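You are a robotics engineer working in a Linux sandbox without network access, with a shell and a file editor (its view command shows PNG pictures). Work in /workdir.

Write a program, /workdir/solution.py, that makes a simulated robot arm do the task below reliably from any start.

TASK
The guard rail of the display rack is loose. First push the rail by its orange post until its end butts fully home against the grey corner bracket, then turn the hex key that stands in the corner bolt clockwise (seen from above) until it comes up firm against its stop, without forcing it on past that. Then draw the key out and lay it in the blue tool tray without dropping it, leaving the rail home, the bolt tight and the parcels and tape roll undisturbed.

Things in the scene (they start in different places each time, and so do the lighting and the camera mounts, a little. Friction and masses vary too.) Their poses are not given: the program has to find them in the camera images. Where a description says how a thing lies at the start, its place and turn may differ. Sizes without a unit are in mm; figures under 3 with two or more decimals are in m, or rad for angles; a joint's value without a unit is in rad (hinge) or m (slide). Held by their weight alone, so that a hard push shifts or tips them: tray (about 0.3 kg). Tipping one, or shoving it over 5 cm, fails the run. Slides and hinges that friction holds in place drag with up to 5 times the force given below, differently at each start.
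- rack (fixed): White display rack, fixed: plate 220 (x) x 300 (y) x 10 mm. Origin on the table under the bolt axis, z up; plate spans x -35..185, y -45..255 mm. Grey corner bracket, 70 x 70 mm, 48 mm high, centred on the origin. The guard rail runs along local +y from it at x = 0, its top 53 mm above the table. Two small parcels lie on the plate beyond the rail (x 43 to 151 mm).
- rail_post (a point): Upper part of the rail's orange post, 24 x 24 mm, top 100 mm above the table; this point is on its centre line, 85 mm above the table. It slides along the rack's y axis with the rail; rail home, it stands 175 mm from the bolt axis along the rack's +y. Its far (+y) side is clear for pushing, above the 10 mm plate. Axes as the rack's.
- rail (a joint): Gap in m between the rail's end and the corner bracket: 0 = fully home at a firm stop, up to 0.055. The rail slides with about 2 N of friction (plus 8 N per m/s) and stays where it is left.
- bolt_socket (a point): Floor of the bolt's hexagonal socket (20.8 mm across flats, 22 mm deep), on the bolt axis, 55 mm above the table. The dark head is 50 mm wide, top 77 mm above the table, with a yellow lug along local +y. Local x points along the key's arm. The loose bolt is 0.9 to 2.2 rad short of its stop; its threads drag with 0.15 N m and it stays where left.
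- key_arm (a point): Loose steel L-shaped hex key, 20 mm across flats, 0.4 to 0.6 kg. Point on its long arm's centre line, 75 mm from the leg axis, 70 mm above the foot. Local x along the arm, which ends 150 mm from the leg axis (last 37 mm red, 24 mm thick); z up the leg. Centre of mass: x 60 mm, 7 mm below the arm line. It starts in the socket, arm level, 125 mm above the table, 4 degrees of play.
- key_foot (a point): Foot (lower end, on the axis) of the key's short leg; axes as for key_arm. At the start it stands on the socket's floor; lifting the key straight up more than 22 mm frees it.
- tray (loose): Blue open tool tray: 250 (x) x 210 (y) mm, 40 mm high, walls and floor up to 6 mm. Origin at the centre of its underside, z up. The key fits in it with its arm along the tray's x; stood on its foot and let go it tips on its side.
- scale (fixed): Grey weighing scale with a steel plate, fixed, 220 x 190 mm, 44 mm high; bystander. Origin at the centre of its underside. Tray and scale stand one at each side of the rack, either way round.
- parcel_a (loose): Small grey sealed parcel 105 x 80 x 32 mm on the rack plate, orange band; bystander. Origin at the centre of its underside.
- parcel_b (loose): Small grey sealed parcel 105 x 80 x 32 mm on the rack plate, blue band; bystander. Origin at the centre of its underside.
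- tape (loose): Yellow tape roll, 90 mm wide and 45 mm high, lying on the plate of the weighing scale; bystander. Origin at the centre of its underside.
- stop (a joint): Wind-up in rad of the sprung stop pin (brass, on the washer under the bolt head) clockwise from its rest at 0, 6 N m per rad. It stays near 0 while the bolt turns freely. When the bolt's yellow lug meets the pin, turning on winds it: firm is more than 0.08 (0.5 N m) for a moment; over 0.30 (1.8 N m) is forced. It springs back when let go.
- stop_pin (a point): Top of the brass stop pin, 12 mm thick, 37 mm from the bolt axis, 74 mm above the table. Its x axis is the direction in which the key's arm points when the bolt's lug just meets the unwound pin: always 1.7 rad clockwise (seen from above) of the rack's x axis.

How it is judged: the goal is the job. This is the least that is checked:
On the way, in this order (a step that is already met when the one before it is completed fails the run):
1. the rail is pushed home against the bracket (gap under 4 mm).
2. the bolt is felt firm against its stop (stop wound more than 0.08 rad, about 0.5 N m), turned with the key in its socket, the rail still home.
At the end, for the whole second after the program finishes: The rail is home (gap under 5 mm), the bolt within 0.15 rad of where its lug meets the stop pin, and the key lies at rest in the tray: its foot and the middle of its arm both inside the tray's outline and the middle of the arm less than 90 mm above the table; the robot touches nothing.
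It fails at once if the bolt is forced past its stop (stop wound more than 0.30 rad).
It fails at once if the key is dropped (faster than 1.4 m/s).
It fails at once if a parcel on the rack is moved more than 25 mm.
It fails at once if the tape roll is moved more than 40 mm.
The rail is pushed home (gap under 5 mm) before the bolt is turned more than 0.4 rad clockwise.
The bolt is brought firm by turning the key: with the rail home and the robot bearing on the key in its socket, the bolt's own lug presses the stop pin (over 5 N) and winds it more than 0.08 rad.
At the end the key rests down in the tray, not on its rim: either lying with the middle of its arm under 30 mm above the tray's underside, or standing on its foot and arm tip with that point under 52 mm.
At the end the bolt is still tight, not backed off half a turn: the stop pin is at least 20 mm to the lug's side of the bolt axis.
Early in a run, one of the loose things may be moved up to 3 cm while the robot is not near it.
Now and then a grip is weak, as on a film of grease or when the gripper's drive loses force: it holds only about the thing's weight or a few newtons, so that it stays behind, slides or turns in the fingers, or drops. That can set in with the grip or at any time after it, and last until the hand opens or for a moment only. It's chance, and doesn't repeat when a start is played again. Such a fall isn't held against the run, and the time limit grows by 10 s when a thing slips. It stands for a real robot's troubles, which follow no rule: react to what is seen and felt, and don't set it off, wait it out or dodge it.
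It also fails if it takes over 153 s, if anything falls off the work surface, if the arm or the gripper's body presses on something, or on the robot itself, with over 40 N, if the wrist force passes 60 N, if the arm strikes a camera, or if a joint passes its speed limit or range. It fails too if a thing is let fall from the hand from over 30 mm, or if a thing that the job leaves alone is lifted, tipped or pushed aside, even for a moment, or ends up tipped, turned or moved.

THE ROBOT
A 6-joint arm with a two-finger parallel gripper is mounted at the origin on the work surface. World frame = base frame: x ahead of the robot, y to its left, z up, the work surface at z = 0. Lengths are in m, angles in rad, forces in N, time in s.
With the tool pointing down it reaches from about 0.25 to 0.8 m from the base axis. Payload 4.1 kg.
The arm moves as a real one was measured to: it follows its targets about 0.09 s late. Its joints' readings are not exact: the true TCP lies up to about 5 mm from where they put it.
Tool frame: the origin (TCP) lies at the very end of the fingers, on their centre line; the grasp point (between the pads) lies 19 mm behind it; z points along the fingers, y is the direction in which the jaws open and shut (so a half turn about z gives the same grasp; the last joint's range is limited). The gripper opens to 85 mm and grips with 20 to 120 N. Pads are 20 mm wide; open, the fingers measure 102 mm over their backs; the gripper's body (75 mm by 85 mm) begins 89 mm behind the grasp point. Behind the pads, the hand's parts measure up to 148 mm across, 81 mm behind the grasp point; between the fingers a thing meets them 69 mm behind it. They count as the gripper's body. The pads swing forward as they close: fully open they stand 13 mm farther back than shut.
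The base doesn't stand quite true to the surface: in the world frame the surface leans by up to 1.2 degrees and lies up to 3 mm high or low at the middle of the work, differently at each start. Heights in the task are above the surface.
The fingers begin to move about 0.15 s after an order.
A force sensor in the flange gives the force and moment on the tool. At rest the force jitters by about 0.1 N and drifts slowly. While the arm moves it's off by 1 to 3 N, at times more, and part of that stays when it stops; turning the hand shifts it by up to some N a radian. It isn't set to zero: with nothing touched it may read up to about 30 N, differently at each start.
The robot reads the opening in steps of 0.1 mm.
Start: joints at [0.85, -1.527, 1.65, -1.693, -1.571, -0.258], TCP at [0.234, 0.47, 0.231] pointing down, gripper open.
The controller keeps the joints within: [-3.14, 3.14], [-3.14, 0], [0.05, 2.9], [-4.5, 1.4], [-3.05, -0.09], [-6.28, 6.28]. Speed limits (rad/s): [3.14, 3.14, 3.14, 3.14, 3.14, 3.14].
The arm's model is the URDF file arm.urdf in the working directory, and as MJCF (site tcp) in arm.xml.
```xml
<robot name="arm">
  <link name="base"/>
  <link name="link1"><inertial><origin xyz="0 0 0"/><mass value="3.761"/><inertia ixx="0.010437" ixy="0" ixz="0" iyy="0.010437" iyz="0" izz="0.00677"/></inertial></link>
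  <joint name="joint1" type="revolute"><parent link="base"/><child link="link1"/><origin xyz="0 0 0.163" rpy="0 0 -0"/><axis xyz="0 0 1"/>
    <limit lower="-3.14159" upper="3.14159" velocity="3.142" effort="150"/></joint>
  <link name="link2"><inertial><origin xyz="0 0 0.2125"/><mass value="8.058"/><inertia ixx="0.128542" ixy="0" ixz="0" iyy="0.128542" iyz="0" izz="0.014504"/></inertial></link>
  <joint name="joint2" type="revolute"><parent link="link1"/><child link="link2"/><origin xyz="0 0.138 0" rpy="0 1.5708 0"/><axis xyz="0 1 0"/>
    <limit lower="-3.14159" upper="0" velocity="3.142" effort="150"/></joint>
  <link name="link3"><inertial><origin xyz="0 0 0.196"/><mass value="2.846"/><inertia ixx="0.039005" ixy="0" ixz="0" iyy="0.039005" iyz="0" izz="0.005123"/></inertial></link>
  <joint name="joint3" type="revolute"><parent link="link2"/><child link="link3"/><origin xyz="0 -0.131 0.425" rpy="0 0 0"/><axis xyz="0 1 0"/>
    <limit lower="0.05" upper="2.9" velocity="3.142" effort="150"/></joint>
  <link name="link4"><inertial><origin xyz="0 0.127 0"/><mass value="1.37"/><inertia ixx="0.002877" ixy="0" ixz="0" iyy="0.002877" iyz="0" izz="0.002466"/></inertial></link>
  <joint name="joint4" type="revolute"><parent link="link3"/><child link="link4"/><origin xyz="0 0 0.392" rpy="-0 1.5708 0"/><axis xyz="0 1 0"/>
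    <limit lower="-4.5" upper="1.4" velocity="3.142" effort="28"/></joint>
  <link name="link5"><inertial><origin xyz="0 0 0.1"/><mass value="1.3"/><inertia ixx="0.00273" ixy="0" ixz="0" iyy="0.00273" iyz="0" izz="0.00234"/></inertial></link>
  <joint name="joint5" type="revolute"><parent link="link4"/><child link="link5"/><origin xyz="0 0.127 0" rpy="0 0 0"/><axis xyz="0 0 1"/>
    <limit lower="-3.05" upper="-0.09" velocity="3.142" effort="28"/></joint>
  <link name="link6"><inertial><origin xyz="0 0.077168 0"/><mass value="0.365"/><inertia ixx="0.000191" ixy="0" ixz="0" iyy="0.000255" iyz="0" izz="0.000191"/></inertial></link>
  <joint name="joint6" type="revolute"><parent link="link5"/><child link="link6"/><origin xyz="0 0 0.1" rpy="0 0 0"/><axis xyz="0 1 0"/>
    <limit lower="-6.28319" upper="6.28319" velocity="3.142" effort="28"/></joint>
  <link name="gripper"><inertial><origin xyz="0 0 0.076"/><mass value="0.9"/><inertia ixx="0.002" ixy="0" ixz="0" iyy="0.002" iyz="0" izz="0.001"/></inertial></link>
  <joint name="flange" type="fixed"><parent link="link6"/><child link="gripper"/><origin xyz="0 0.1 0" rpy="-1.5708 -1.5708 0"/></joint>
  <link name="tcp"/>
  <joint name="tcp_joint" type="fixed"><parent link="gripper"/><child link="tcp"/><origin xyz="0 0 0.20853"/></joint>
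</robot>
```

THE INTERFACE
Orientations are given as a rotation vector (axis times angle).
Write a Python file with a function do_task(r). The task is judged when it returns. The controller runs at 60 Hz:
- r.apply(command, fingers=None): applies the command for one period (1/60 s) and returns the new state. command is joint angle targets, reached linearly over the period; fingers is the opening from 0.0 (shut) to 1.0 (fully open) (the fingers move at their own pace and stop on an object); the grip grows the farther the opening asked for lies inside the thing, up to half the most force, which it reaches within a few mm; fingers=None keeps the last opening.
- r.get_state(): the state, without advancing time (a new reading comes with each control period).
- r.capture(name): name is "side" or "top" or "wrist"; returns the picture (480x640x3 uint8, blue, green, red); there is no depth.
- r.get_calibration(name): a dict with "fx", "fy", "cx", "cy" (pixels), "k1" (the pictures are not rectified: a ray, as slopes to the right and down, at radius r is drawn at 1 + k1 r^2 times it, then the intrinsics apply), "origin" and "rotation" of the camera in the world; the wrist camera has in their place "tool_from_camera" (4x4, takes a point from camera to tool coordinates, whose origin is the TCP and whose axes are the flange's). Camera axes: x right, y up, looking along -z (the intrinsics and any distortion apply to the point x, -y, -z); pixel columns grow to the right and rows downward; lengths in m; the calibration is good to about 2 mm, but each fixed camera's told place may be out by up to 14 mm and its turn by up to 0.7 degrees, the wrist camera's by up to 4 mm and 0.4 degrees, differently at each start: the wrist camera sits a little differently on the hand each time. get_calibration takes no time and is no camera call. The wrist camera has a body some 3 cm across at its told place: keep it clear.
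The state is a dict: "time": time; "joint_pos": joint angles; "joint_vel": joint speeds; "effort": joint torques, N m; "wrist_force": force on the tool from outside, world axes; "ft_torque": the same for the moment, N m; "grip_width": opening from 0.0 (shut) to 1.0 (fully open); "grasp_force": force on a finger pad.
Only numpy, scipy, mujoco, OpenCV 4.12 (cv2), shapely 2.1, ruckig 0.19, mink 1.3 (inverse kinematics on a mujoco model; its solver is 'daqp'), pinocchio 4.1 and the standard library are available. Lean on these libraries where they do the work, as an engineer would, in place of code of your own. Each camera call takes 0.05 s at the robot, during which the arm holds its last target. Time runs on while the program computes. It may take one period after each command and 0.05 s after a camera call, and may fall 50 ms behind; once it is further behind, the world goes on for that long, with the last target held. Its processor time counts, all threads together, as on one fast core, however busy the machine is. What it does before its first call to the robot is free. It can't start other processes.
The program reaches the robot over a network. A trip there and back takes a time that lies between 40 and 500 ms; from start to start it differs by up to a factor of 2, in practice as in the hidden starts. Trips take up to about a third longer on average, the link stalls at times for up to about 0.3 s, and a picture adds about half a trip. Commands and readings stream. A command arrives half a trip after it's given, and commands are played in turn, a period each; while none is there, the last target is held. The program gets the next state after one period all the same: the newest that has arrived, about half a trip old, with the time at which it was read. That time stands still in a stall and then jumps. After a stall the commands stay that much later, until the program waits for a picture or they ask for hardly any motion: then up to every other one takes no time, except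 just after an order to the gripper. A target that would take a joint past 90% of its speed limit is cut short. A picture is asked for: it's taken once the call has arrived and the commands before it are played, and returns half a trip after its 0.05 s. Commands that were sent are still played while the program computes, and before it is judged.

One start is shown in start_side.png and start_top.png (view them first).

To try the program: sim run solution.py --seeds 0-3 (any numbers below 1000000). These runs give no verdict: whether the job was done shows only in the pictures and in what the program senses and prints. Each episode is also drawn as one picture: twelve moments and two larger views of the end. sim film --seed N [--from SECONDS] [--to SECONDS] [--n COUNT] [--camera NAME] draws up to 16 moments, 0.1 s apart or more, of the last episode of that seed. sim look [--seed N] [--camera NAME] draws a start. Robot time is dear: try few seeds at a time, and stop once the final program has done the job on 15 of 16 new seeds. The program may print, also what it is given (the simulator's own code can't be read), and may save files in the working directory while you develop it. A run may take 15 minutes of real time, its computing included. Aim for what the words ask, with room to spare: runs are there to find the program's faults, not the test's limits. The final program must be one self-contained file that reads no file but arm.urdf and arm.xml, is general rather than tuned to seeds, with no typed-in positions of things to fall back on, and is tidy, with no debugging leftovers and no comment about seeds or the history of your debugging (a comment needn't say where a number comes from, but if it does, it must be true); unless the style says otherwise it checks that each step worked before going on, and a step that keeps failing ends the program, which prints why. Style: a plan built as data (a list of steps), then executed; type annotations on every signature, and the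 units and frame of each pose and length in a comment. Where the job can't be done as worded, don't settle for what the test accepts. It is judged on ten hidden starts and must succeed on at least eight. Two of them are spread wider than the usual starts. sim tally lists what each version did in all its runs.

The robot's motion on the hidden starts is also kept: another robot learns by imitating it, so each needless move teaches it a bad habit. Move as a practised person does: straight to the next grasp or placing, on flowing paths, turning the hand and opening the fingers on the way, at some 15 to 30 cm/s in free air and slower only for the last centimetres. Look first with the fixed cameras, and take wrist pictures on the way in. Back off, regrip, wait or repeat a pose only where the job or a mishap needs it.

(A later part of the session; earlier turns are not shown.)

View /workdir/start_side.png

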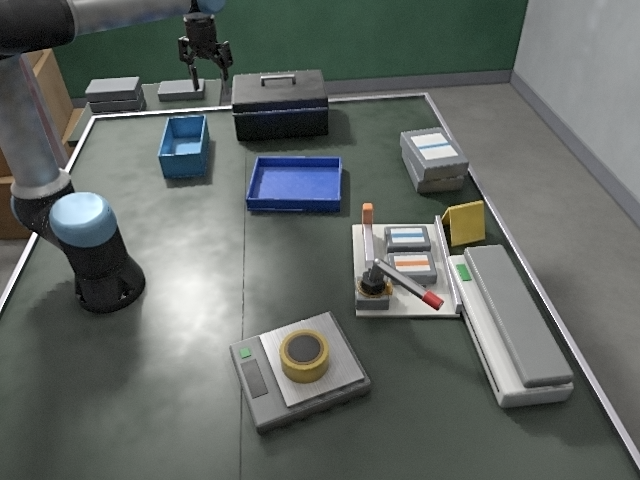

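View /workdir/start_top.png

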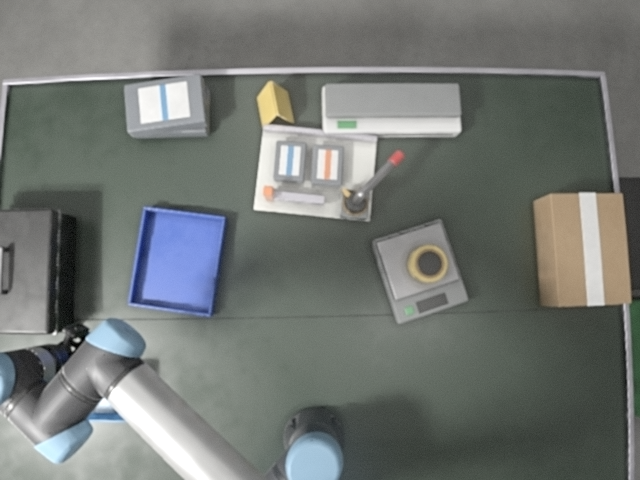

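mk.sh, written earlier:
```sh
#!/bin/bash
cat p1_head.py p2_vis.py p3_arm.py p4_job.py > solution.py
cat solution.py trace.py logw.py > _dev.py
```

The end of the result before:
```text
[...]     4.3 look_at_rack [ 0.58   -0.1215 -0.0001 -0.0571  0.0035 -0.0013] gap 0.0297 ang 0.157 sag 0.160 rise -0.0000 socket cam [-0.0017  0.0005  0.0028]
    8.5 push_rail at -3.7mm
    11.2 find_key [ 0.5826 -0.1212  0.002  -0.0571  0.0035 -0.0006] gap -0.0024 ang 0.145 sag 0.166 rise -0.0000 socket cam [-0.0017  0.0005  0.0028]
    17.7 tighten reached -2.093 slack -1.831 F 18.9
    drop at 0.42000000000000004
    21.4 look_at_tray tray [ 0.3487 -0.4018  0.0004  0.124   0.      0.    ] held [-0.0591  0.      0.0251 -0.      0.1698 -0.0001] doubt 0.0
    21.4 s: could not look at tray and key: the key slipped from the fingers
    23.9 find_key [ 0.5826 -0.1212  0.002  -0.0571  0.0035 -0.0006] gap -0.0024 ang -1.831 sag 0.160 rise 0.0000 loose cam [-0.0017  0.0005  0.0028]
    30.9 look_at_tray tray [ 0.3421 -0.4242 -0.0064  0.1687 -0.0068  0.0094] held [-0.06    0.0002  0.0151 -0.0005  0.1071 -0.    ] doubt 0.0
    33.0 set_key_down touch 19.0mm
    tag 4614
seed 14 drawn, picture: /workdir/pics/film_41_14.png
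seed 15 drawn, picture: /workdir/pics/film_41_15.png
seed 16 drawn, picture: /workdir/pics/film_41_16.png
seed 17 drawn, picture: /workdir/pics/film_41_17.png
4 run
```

```bash
cd /workdir; python shots.py 4041:3,4 4614:3,4,5,6 4950:3,4,5 5894:4,5,6; python plot.py 4041 25 40; cp pics/z.png pics/z3.png; python plot.py 4614 22 40; python -c "
import cv2,numpy as np
cv2.imwrite('pics/z.png',cv2.resize(np.hstack([cv2.imread('pics/z3.png'),cv2.imread('pics/z.png')]),(2000,1100),interpolation=cv2.INTER_AREA))"
```

View /workdir/pics/z2.png

View /workdir/pics/z.png

View /workdir/pics/film_41_15.png

```text
[(0, 'top'), (1, 'wrist'), (2, 'wrist'), (3, 'top'), (4, 'wrist')]
[(0, 'top'), (1, 'wrist'), (2, 'wrist'), (3, 'wrist'), (4, 'top'), (5, 'wrist'), (6, 'wrist')]
[(0, 'top'), (1, 'wrist'), (2, 'wrist'), (3, 'top'), (4, 'wrist'), (5, 'wrist'), (6, 'wrist')]
[(0, 'top'), (1, 'wrist'), (2, 'wrist'), (3, 'top'), (4, 'side'), (5, 'wrist'), (6, 'wrist'), (7, 'wrist')]
```

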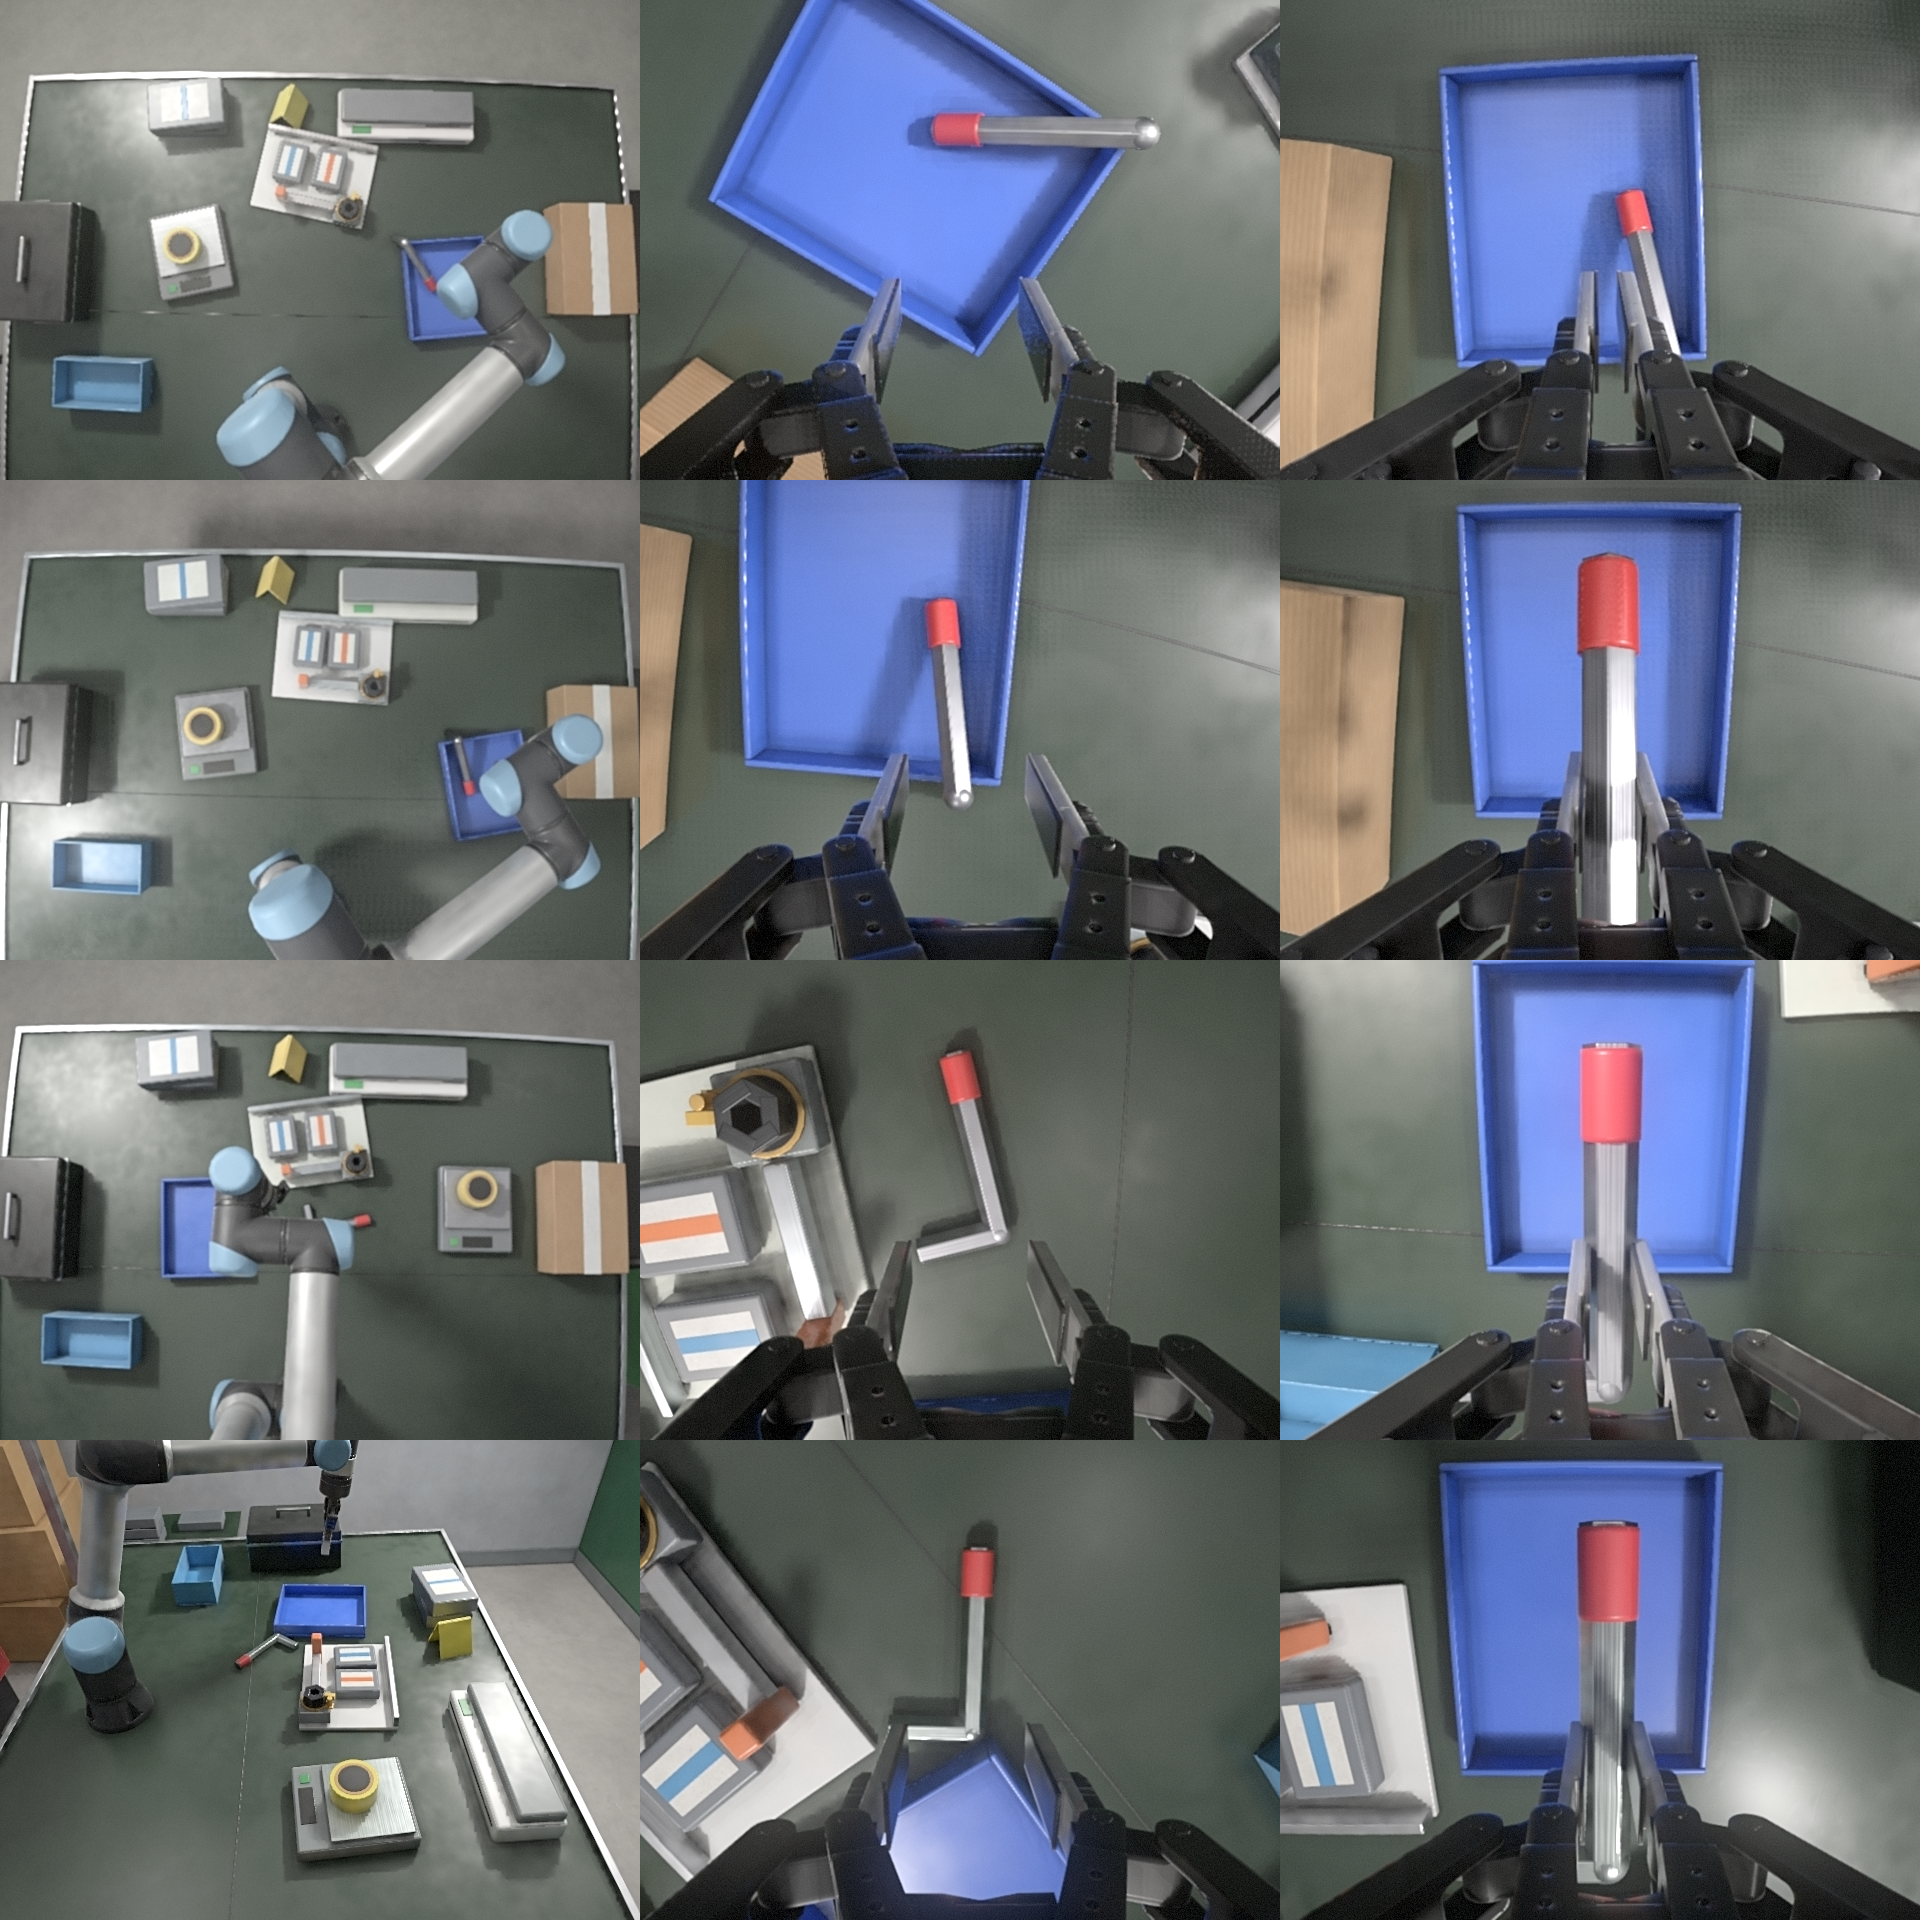

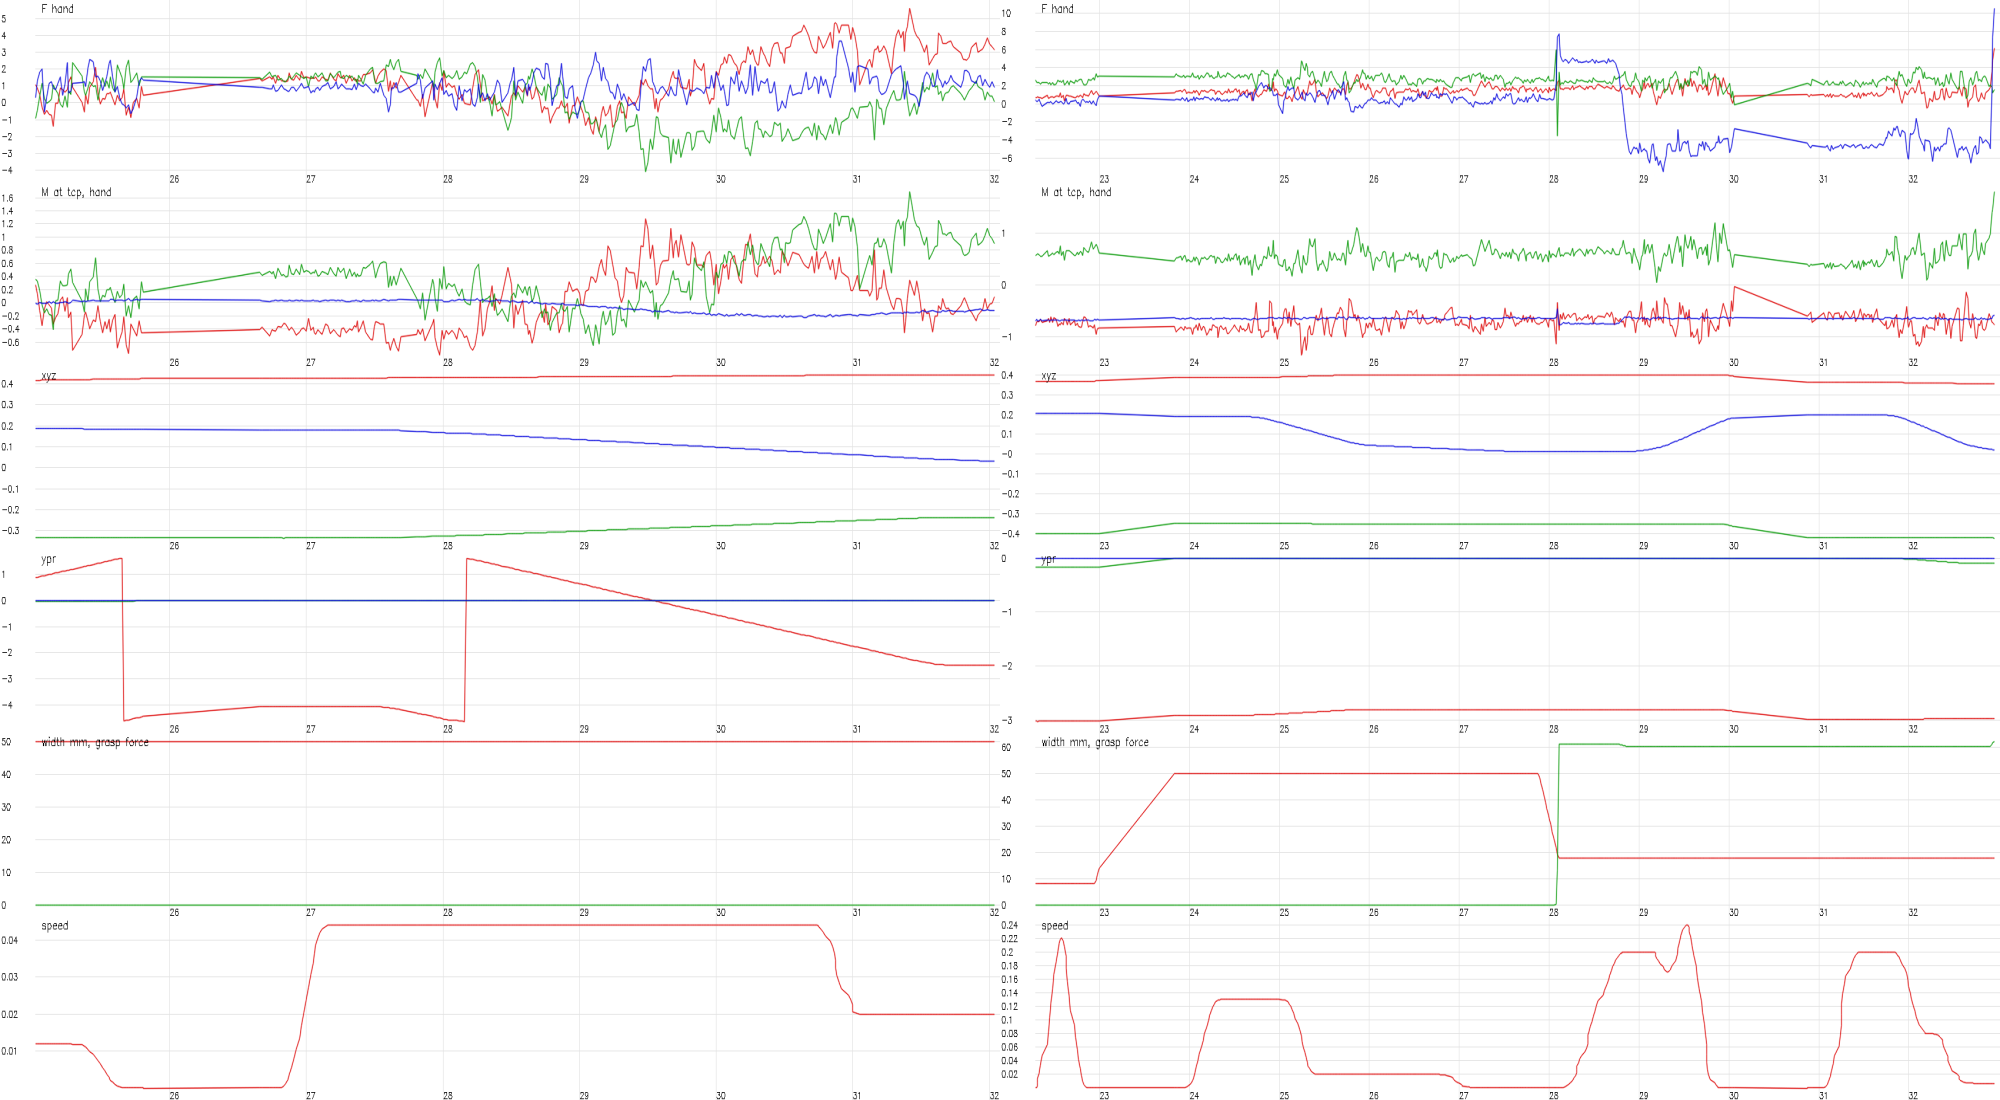

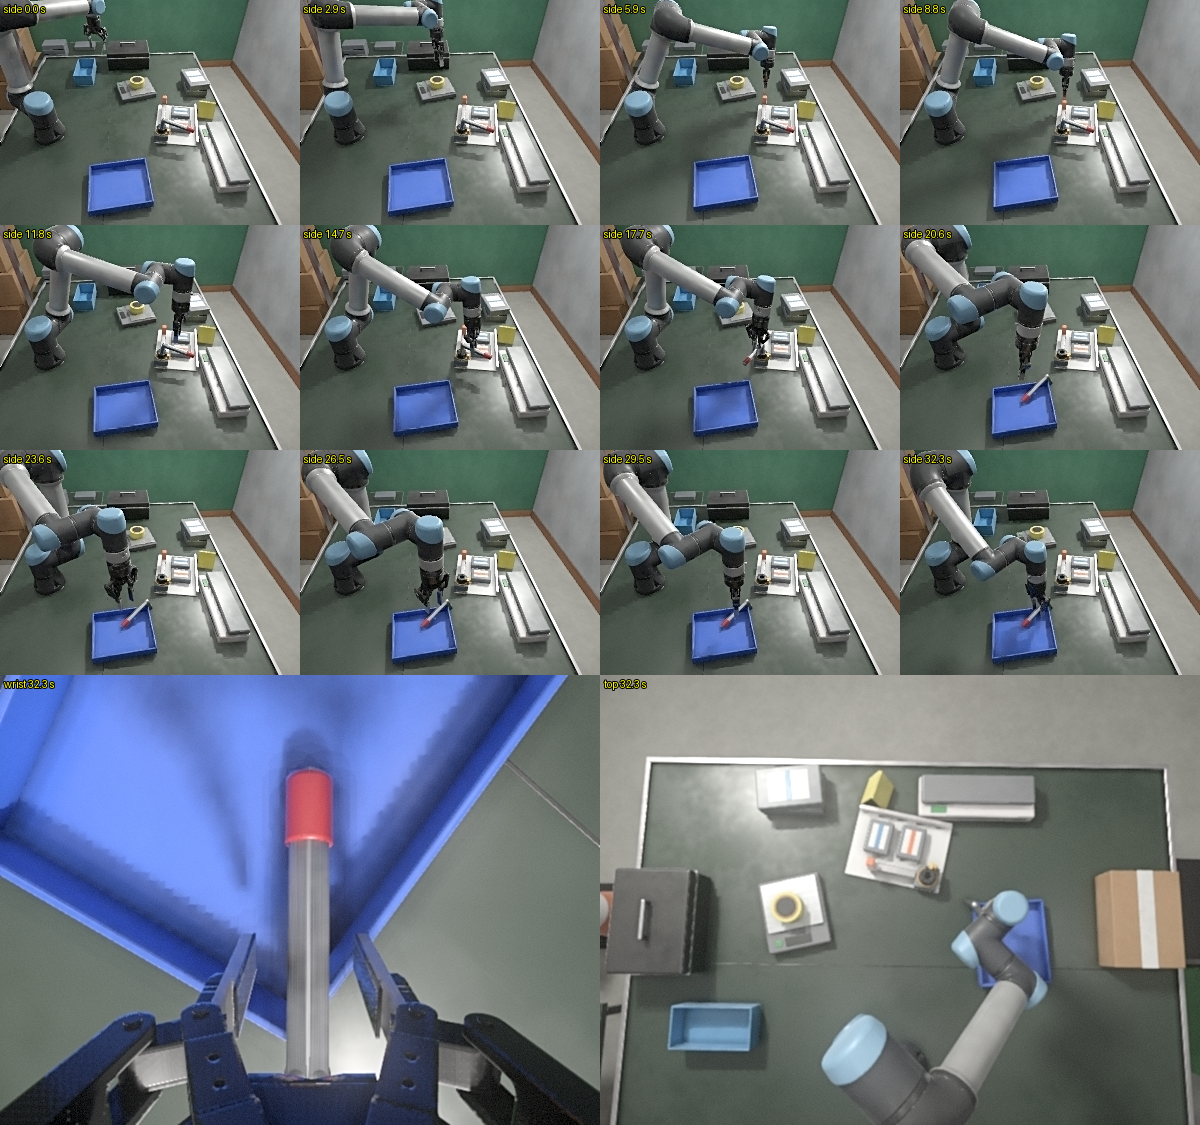

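```bash
cd /workdir; python - <<'E'
from ed import *
between('p2_vis.py','def bar_contrast',None,'''def bar_contrast(view: View, key: Array, line: Array, across: Sequence[float]) -> float:
    """How much a steel bar along the line (m, key frame) stands out from what is on both its sides."""
    offsets = np.array([-0.018, -0.006, 0, 0.006, 0.018])[:, None, None] * across
    pixels = view.project(moved(key, line + offsets))
    values = np.stack([view.read(name, pixels) for name in ("light", "warm", "blue", "green")], -1)
    steps = np.abs(values[[0, 4], None] - values[None, 1:4]) @ [0.5, 1, 1, 3]
    seen = view.sees(pixels[2])
    return float(np.median(steps.mean(1).min(0)[seen])) if seen.sum() >= 3 else 0.0


def find_sleeve(view: View, height: float) -> Array | None:
    """The pixels (n, 2) of the sleeve of a key at about z = height (m, world frame), if in view."""
    for patch in view.blobs("red", 36, 15)[:3]:
        points = view.on_level(patch, height)
        x, y, _ = points.mean(0)
        if 0.02 < np.ptp(points, axis=0).max() < 0.09 and x > 0 and np.hypot(x, y) < 0.95:
            return patch
    return None


def find_loose_key(view: View, height: float) -> Array | None:
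    """The frame of a key at about z = height (m, world frame) in a close view from above.

    The sleeve's shape gives the heading and its size the true height. The key lies on its side if its
    leg shows beside the bend, and otherwise stands on its foot and tip.
    """
    def area(pixels: Array) -> float:
        return cv2.contourArea(cv2.convexHull(pixels.astype(np.float32)))

    def key(heading: float, pitch: float = 0.0, roll: float = 0.0) -> Array:
        return frame(*sleeve, heading, pitch, roll) @ frame(x=-SLEEVE_MIDDLE)

    patch = find_sleeve(view, height)
    if patch is None:
        return None
    points = view.on_level(patch, height)
    sleeve, eye = points.mean(0), view.camera[:3, 3]
    dx, dy = np.linalg.eigh(np.cov(points[:, :2].T))[1][:, 1]
    axis = np.arctan2(dy, dx)
    sleeve = eye + (sleeve - eye) * np.sqrt(area(view.project(moved(key(axis), SLEEVE))) / area(patch))
    shank = np.linspace([0.02, 0, 0], [SLEEVE_X[0] - 0.008, 0, 0], 12)
    leg = np.linspace([0, 0, -0.02], [0, 0, 0.008 - KEY_LEG], 8)
    shank_shows, heading = max((bar_contrast(view, key(trial), shank, (0, 1, 0)), trial)
                               for side in (0, np.pi) for trial in axis + side + np.array([-0.04, 0, 0.04]))
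    leg_shows, roll = max((bar_contrast(view, key(heading, 0, trial), leg + [shift, 0, 0], (1, 0, 0)), trial)
                          for trial in (np.pi / 2, -np.pi / 2) for shift in (-0.008, 0, 0.008))
    if leg_shows > 0.35 * shank_shows:
        return key(heading, 0, roll)
    return key(heading, np.arctan2(KEY_LEG - SLEEVE_RADIUS, KEY_LENGTH))


def leg_down(key: Array) -> bool:
    """Whether a key's frame has its leg below the arm rather than beside it."""
    return bool(key[2, 2] > 0.5)

''')
sub('p3_arm.py','''TURN_RATE = 1.2  # rad/s, the most at which the hand turns
''','''TURN_RATES = np.array([1.3, 0.8, 0.8])  # rad/s, the most at which the hand yaws, pitches and rolls
JOINT_RATE = 2.5  # rad/s
''','np.linalg.norm(changes[:, 3:], axis=1) / TURN_RATE)','np.linalg.norm(changes[:, 3:] / TURN_RATES, axis=1))',
' or np.abs(joints - self.joints).max() > 2.7 / RATE:',' or np.abs(joints - self.joints).max() > 0.2:',
'''        self.joints, self.pose = joints, np.array(pose)
        self.states.append(self.robot.apply(joints, self.opening / FULL_OPENING))
''','''        periods = 1 + int(np.abs(joints - self.joints).max() * RATE / JOINT_RATE)
        for between in np.linspace(self.joints, joints, periods + 1)[1:]:
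            self.states.append(self.robot.apply(between, self.opening / FULL_OPENING))
        self.joints, self.pose = joints, np.array(pose)
''','''Send one period's target: a hand pose, world frame.''','''Send the next hand pose (world frame): in one period, or more if a joint would be too fast.''')
sub('p1_head.py',"needs more than the joints' range or speed","leaves the joints' range")
sub('p4_job.py','BACK_YAW = -0.9','MIDDLE_YAW = -1.5','BACK_YAW','MIDDLE_YAW')
between('p4_job.py','    def table_height','def raised','''    def table_height(self, point: Array) -> float:
        """The table's z (m, world frame) under a point, from the rack's plane."""
        return float(point[2] - self.rack.local(point)[2])

    def outside_tray(self, points: Array) -> Array:
        """How far (m) points of the world frame lie outside the tray's outline; negative inside."""
        return np.max(np.abs(moved(np.linalg.inv(frame(*self.tray)), points)[..., :2]) - TRAY_HALF, -1)

    def floor_height(self, point: Array) -> float:
        """The z (m, world frame) of the tray's floor or else the table under a point."""
        return self.tray[2] + TRAY_FLOOR if self.outside_tray(point) < 0 else self.table_height(point)


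''')
between('p4_job.py','def grip_pose','def survey','''def grip_pose(key: Array, along: float = KEY_BALANCE_X) -> Array:
    """The upright hand pose (world frame) that takes the key's arm at along (m, key frame)."""
    x, y, z = moved(key, [along, 0, 0])
    depth = GRIP_DEPTH if leg_down(key) else GRIP_DEPTH / 2
    return np.array([x, y, z - depth, pose_of(key, MIDDLE_YAW)[3], 0, 0])


''')
between('p4_job.py','def key_lies_in_tray','def find_key','''def key_lies_in_tray(job: Job) -> bool:
    """Whether the key, as last seen, is down inside the tray's walls."""
    ends = moved(job.key, [(KEY_LENGTH, 0, 0), (0, 0, 0), (0, 0, -KEY_LEG)])
    return bool(job.outside_tray(ends).max() < -0.003 and ends[0, 2] - job.tray[2] < 0.9 * TRAY_RIM)


def look_for_loose_key(job: Job) -> None:
    """Find a key that is out of the socket: roughly with a fixed camera, then from above."""
    arm = job.arm
    sleeve = moved(job.key, [SLEEVE_MIDDLE, 0, 0])
    height = job.floor_height(sleeve) + SLEEVE_RADIUS
    for name in ("top", "side"):
        view = arm.fixed_view(name)
        patch = find_sleeve(view, height)
        if patch is not None:
            sleeve = view.on_level(patch.mean(0), height)
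            break
    yaw = arm.pose[3]
    for _ in range(2):  # again with the hand along the key, if it lies otherwise
        above = moved(frame(sleeve[0], sleeve[1], height, yaw), [-0.085, 0, LOOK_HEIGHT - 0.03])
        arm.follow([Leg(np.r_[above, yaw, 0, 0], TRAVEL, KEY_OPENING)])
        view = arm.wrist_view()
        key = find_loose_key(view, height)
        if key is None:
            raise StepFailed("the key is not to be seen")
        job.key, sleeve, yaw = key, moved(key, [SLEEVE_MIDDLE, 0, 0]), grip_pose(key)[3]
        if abs(yaw - arm.pose[3]) < 0.5:
            break
    if job.outside_tray(sleeve) < 0.08:
        refit_tray(job, view)
    above_floor = sleeve[2] - SLEEVE_RADIUS - job.floor_height(sleeve)
    if above_floor < 0.015:
        job.key[2, 3] -= above_floor
    job.doubt = 0.015 if above_floor < 0.015 else KEY_LEG
    job.key_place = "tray" if key_lies_in_tray(job) else "loose"


''')
between('p4_job.py','def grip_key','    arm.tare()\n    arm.opening','''def reach_for_loose_key(job: Job) -> None:
    """Lower the fingers round a fallen key, clear of the tray's walls, feeling for what lies under it."""
    arm = job.arm
    fingers = box((-0.012, 0.012), np.linspace(-1, 1, 5) * (KEY_OPENING / 2 + 0.010), (0,))  # m, hand frame

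    def over_wall(pose: Array) -> bool:
        outside = job.outside_tray(moved(frame(*pose), fingers))
        return bool(outside.min() < 0.003 and outside.max() > -0.009)

    pose = min((grip_pose(job.key, KEY_BALANCE_X + shift) for shift in (0, -0.015, 0.015, -0.03, 0.03)),
               key=over_wall)
    floor = job.floor_height(pose[:3])
    pose[2] = max(pose[2], floor + 0.004)
    x, y, _ = job.rack.local(pose[:3])
    over_rack = PLATE_X[0] - 0.035 < x < PLATE_X[1] + 0.035 and PLATE_Y[0] - 0.035 < y < PLATE_Y[1] + 0.035
    obstacle = HEAD_TOP if over_rack else TRAY_RIM if over_wall(pose) else 0.0
    creep = raised(pose, max(0.012, floor + obstacle + 0.005 - pose[2]))
    arm.follow([Leg(np.r_[pose[:2], floor + KEY_HEIGHT, pose[3:]], 0.2), Leg(creep, APPROACH)])
    arm.tare()
    if arm.follow([Leg(pose, 0.006)], lambda: arm.wrench()[2] > 7):
        arm.follow([Leg(raised(pose_of(arm.hand(), pose[3]), 0.005), 0.04)])


def grip_key(job: Job) -> None:
    arm = job.arm
    job.key_touched = True
    if job.key_place == "socket":
        pose = grip_pose(job.key)
        arm.tare()
        if arm.follow([Leg(raised(pose, 0.035), APPROACH), Leg(pose, 0.08)], lambda: arm.force() > 18):
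            raise StepFailed("the fingers struck something on the way to the key")
    else:
        reach_for_loose_key(job)
''')
between('p4_job.py','    job.held = np.linalg.inv(frame(*pose))','def tighten','''    job.held = np.linalg.inv(frame(*arm.pose)) @ job.key


''')
between('p4_job.py','def lay_heading','def carry_key','''def lay_heading(job: Job) -> float:
    """The key's heading (rad, world frame) along the tray's x.

    A key that hangs leg down points away from the robot, so that tipping it does not fold the arm up.
    """
    near = np.arctan2(job.tray[1], job.tray[0]) / 2 if leg_down(job.held) else job.arm.pose[3]
    return near + wrap(2 * (job.tray[3] - near)) / 2


''')
sub('p4_job.py','''    if job.key_place == "loose":
        return floor @ frame(-KEY_LENGTH / 2, 0, SLEEVE_RADIUS)
''','''    if not leg_down(job.held):
        roll = pose_of(job.held)[5]
        return floor @ frame(-KEY_LENGTH / 2, -0.015 * np.sign(roll), SLEEVE_RADIUS, roll=roll)
''','''        return pads @ frame(*slip)''','''        return pads @ frame(*slip)''',
'''    felt = arm.follow([Leg(raised(clear, 0.035), 0.2), Leg(clear, 0.08),
                       Leg(raised(rest, 0.007), 0.011), Leg(raised(rest, -0.014), 0.007)], touched)
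''','''    felt = arm.follow([Leg(raised(clear, 0.03), 0.2), Leg(clear, 0.08),
                       Leg(raised(rest, -0.014 - job.doubt / 2), 0.007)], touched)
''','clear = raised(rest, 0.008 + job.doubt)','clear = raised(rest, 0.007 + job.doubt)',
'''    found = find_loose_key(arm.wrist_view(), job.tray[2] + TRAY_FLOOR + SLEEVE_RADIUS, close=True)
    if found is None or not key_lies_in_tray(job, *found):
        raise StepFailed("the key does not show down in the tray")
    job.key, job.key_place = found[0], "tray"
''','''    key = find_loose_key(arm.wrist_view(), job.tray[2] + TRAY_FLOOR + SLEEVE_RADIUS)
    if key is None:
        raise StepFailed("the key does not show in the tray")
    job.key = key
    if not key_lies_in_tray(job):
        raise StepFailed("the key does not lie down inside the tray's walls")
    job.key_place = "tray"
''')
E
./mk.sh; cat > t.py <<'E'
exec(open('dev.py').read())
_b=bar_contrast;log=[]
def bar_contrast(*a):
    v=_b(*a);log.append(v);return v
for t,I in(('4041',(4,)),('4614',(5,)),('4950',(4,6)),('5894',(5,7)),('5561',(4,)),('7304',(5,)),('8846',(4,)),('0605',(4,)),('6585',(4,7,9,11)),('7456',(4,)),('9774',(4,)),('9367',(4,)),('5391',(4,))):
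  V=views(t)
  for i in I:
    log.clear();k=find_loose_key(V[i],.014);print(t,i,pose_of(k),np.round(log).astype(int))
E
python t.py
```

```text
4041 4 [ 0.492  -0.2006  0.0036 -2.4885  0.      1.5708] [161 162 140   2   3   3   5   9  74   6   6   5]
4614 5 [ 0.4571 -0.3307  0.0209 -2.7969 -0.      1.5708] [175 187 170   5   4   4  17  75 121  52  42  35]
4950 4 [ 0.4058  0.0008  0.0106 -1.3268  0.      1.5708] [ 1  2  2 68 71 66 54 72 40  2  2  2]
4950 6 [0.2967 0.2697 0.0095 0.0909 0.     1.5708] [  5   4   4 137 146 161  96 154  76  37  29  19]
5894 5 [ 0.359   0.249   0.0018 -2.2508  0.      1.5708] [ 5  4  4 42 36 43 61 50 16 15 15 16]
5894 7 [0.5639 0.346  0.003  3.0228 0.     1.5708] [166 176 143   5   5   3 119  85 119  11   8   9]
5561 4 [ 0.4795 -0.4275  0.016   3.0214  0.      1.5708] [204 205 183   5   5   5 115 203 147   0   0   0]
7304 5 [ 0.4679 -0.2797  0.0153 -3.0769  0.      1.5708] [167 149 155   2   4  10 148 156  94   0   0   0]
8846 4 [ 0.5691  0.4386  0.023  -3.0771  0.     -1.5708] [182 135 162   9   7  10   0   0   0 122 259 158]
0605 4 [ 0.5967  0.4402  0.0155  3.1413  0.     -1.5708] [118 159 161  12  10   6   0   0   0 145 180  86]
6585 4 [ 0.5813  0.3832  0.0147  3.0647  0.     -1.5708] [155 190 171   7   7   5   0   0   0 185 210 106]
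6585 7 [ 0.5813  0.3804  0.0197  3.0559  0.     -1.5708] [181 193 176  13   9   5   8   4   4 149 217 113]
6585 9 [0.5732 0.3805 0.0675 3.063  0.369  0.    ] [178 178 156   5   4   2   7   8   5   0   0   0]
6585 11 [ 0.5799  0.3751  0.0184  3.0294  0.     -1.5708] [196 191 185   9   5   3   0   0   0 111 174 122]
7456 4 [ 0.5052  0.458   0.0124 -3.0383  0.     -1.5708] [126 186 167   7   6   5   0   0   0 162 193  99]
9774 4 [ 0.4817 -0.3279  0.0226 -3.0611  0.      1.5708] [179 176 167   3   4   4 143 144  72   0   0   0]
9367 4 [ 0.579   0.4282 -0.0001  3.103   0.     -1.5708] [183 194 173   5   4   7   0   0   0 176 165  97]
5391 4 [ 0.6202  0.3257  0.0131  2.9528  0.     -1.5708] [179 184 168   4   4   4   0   0   0 161 159 133]
```

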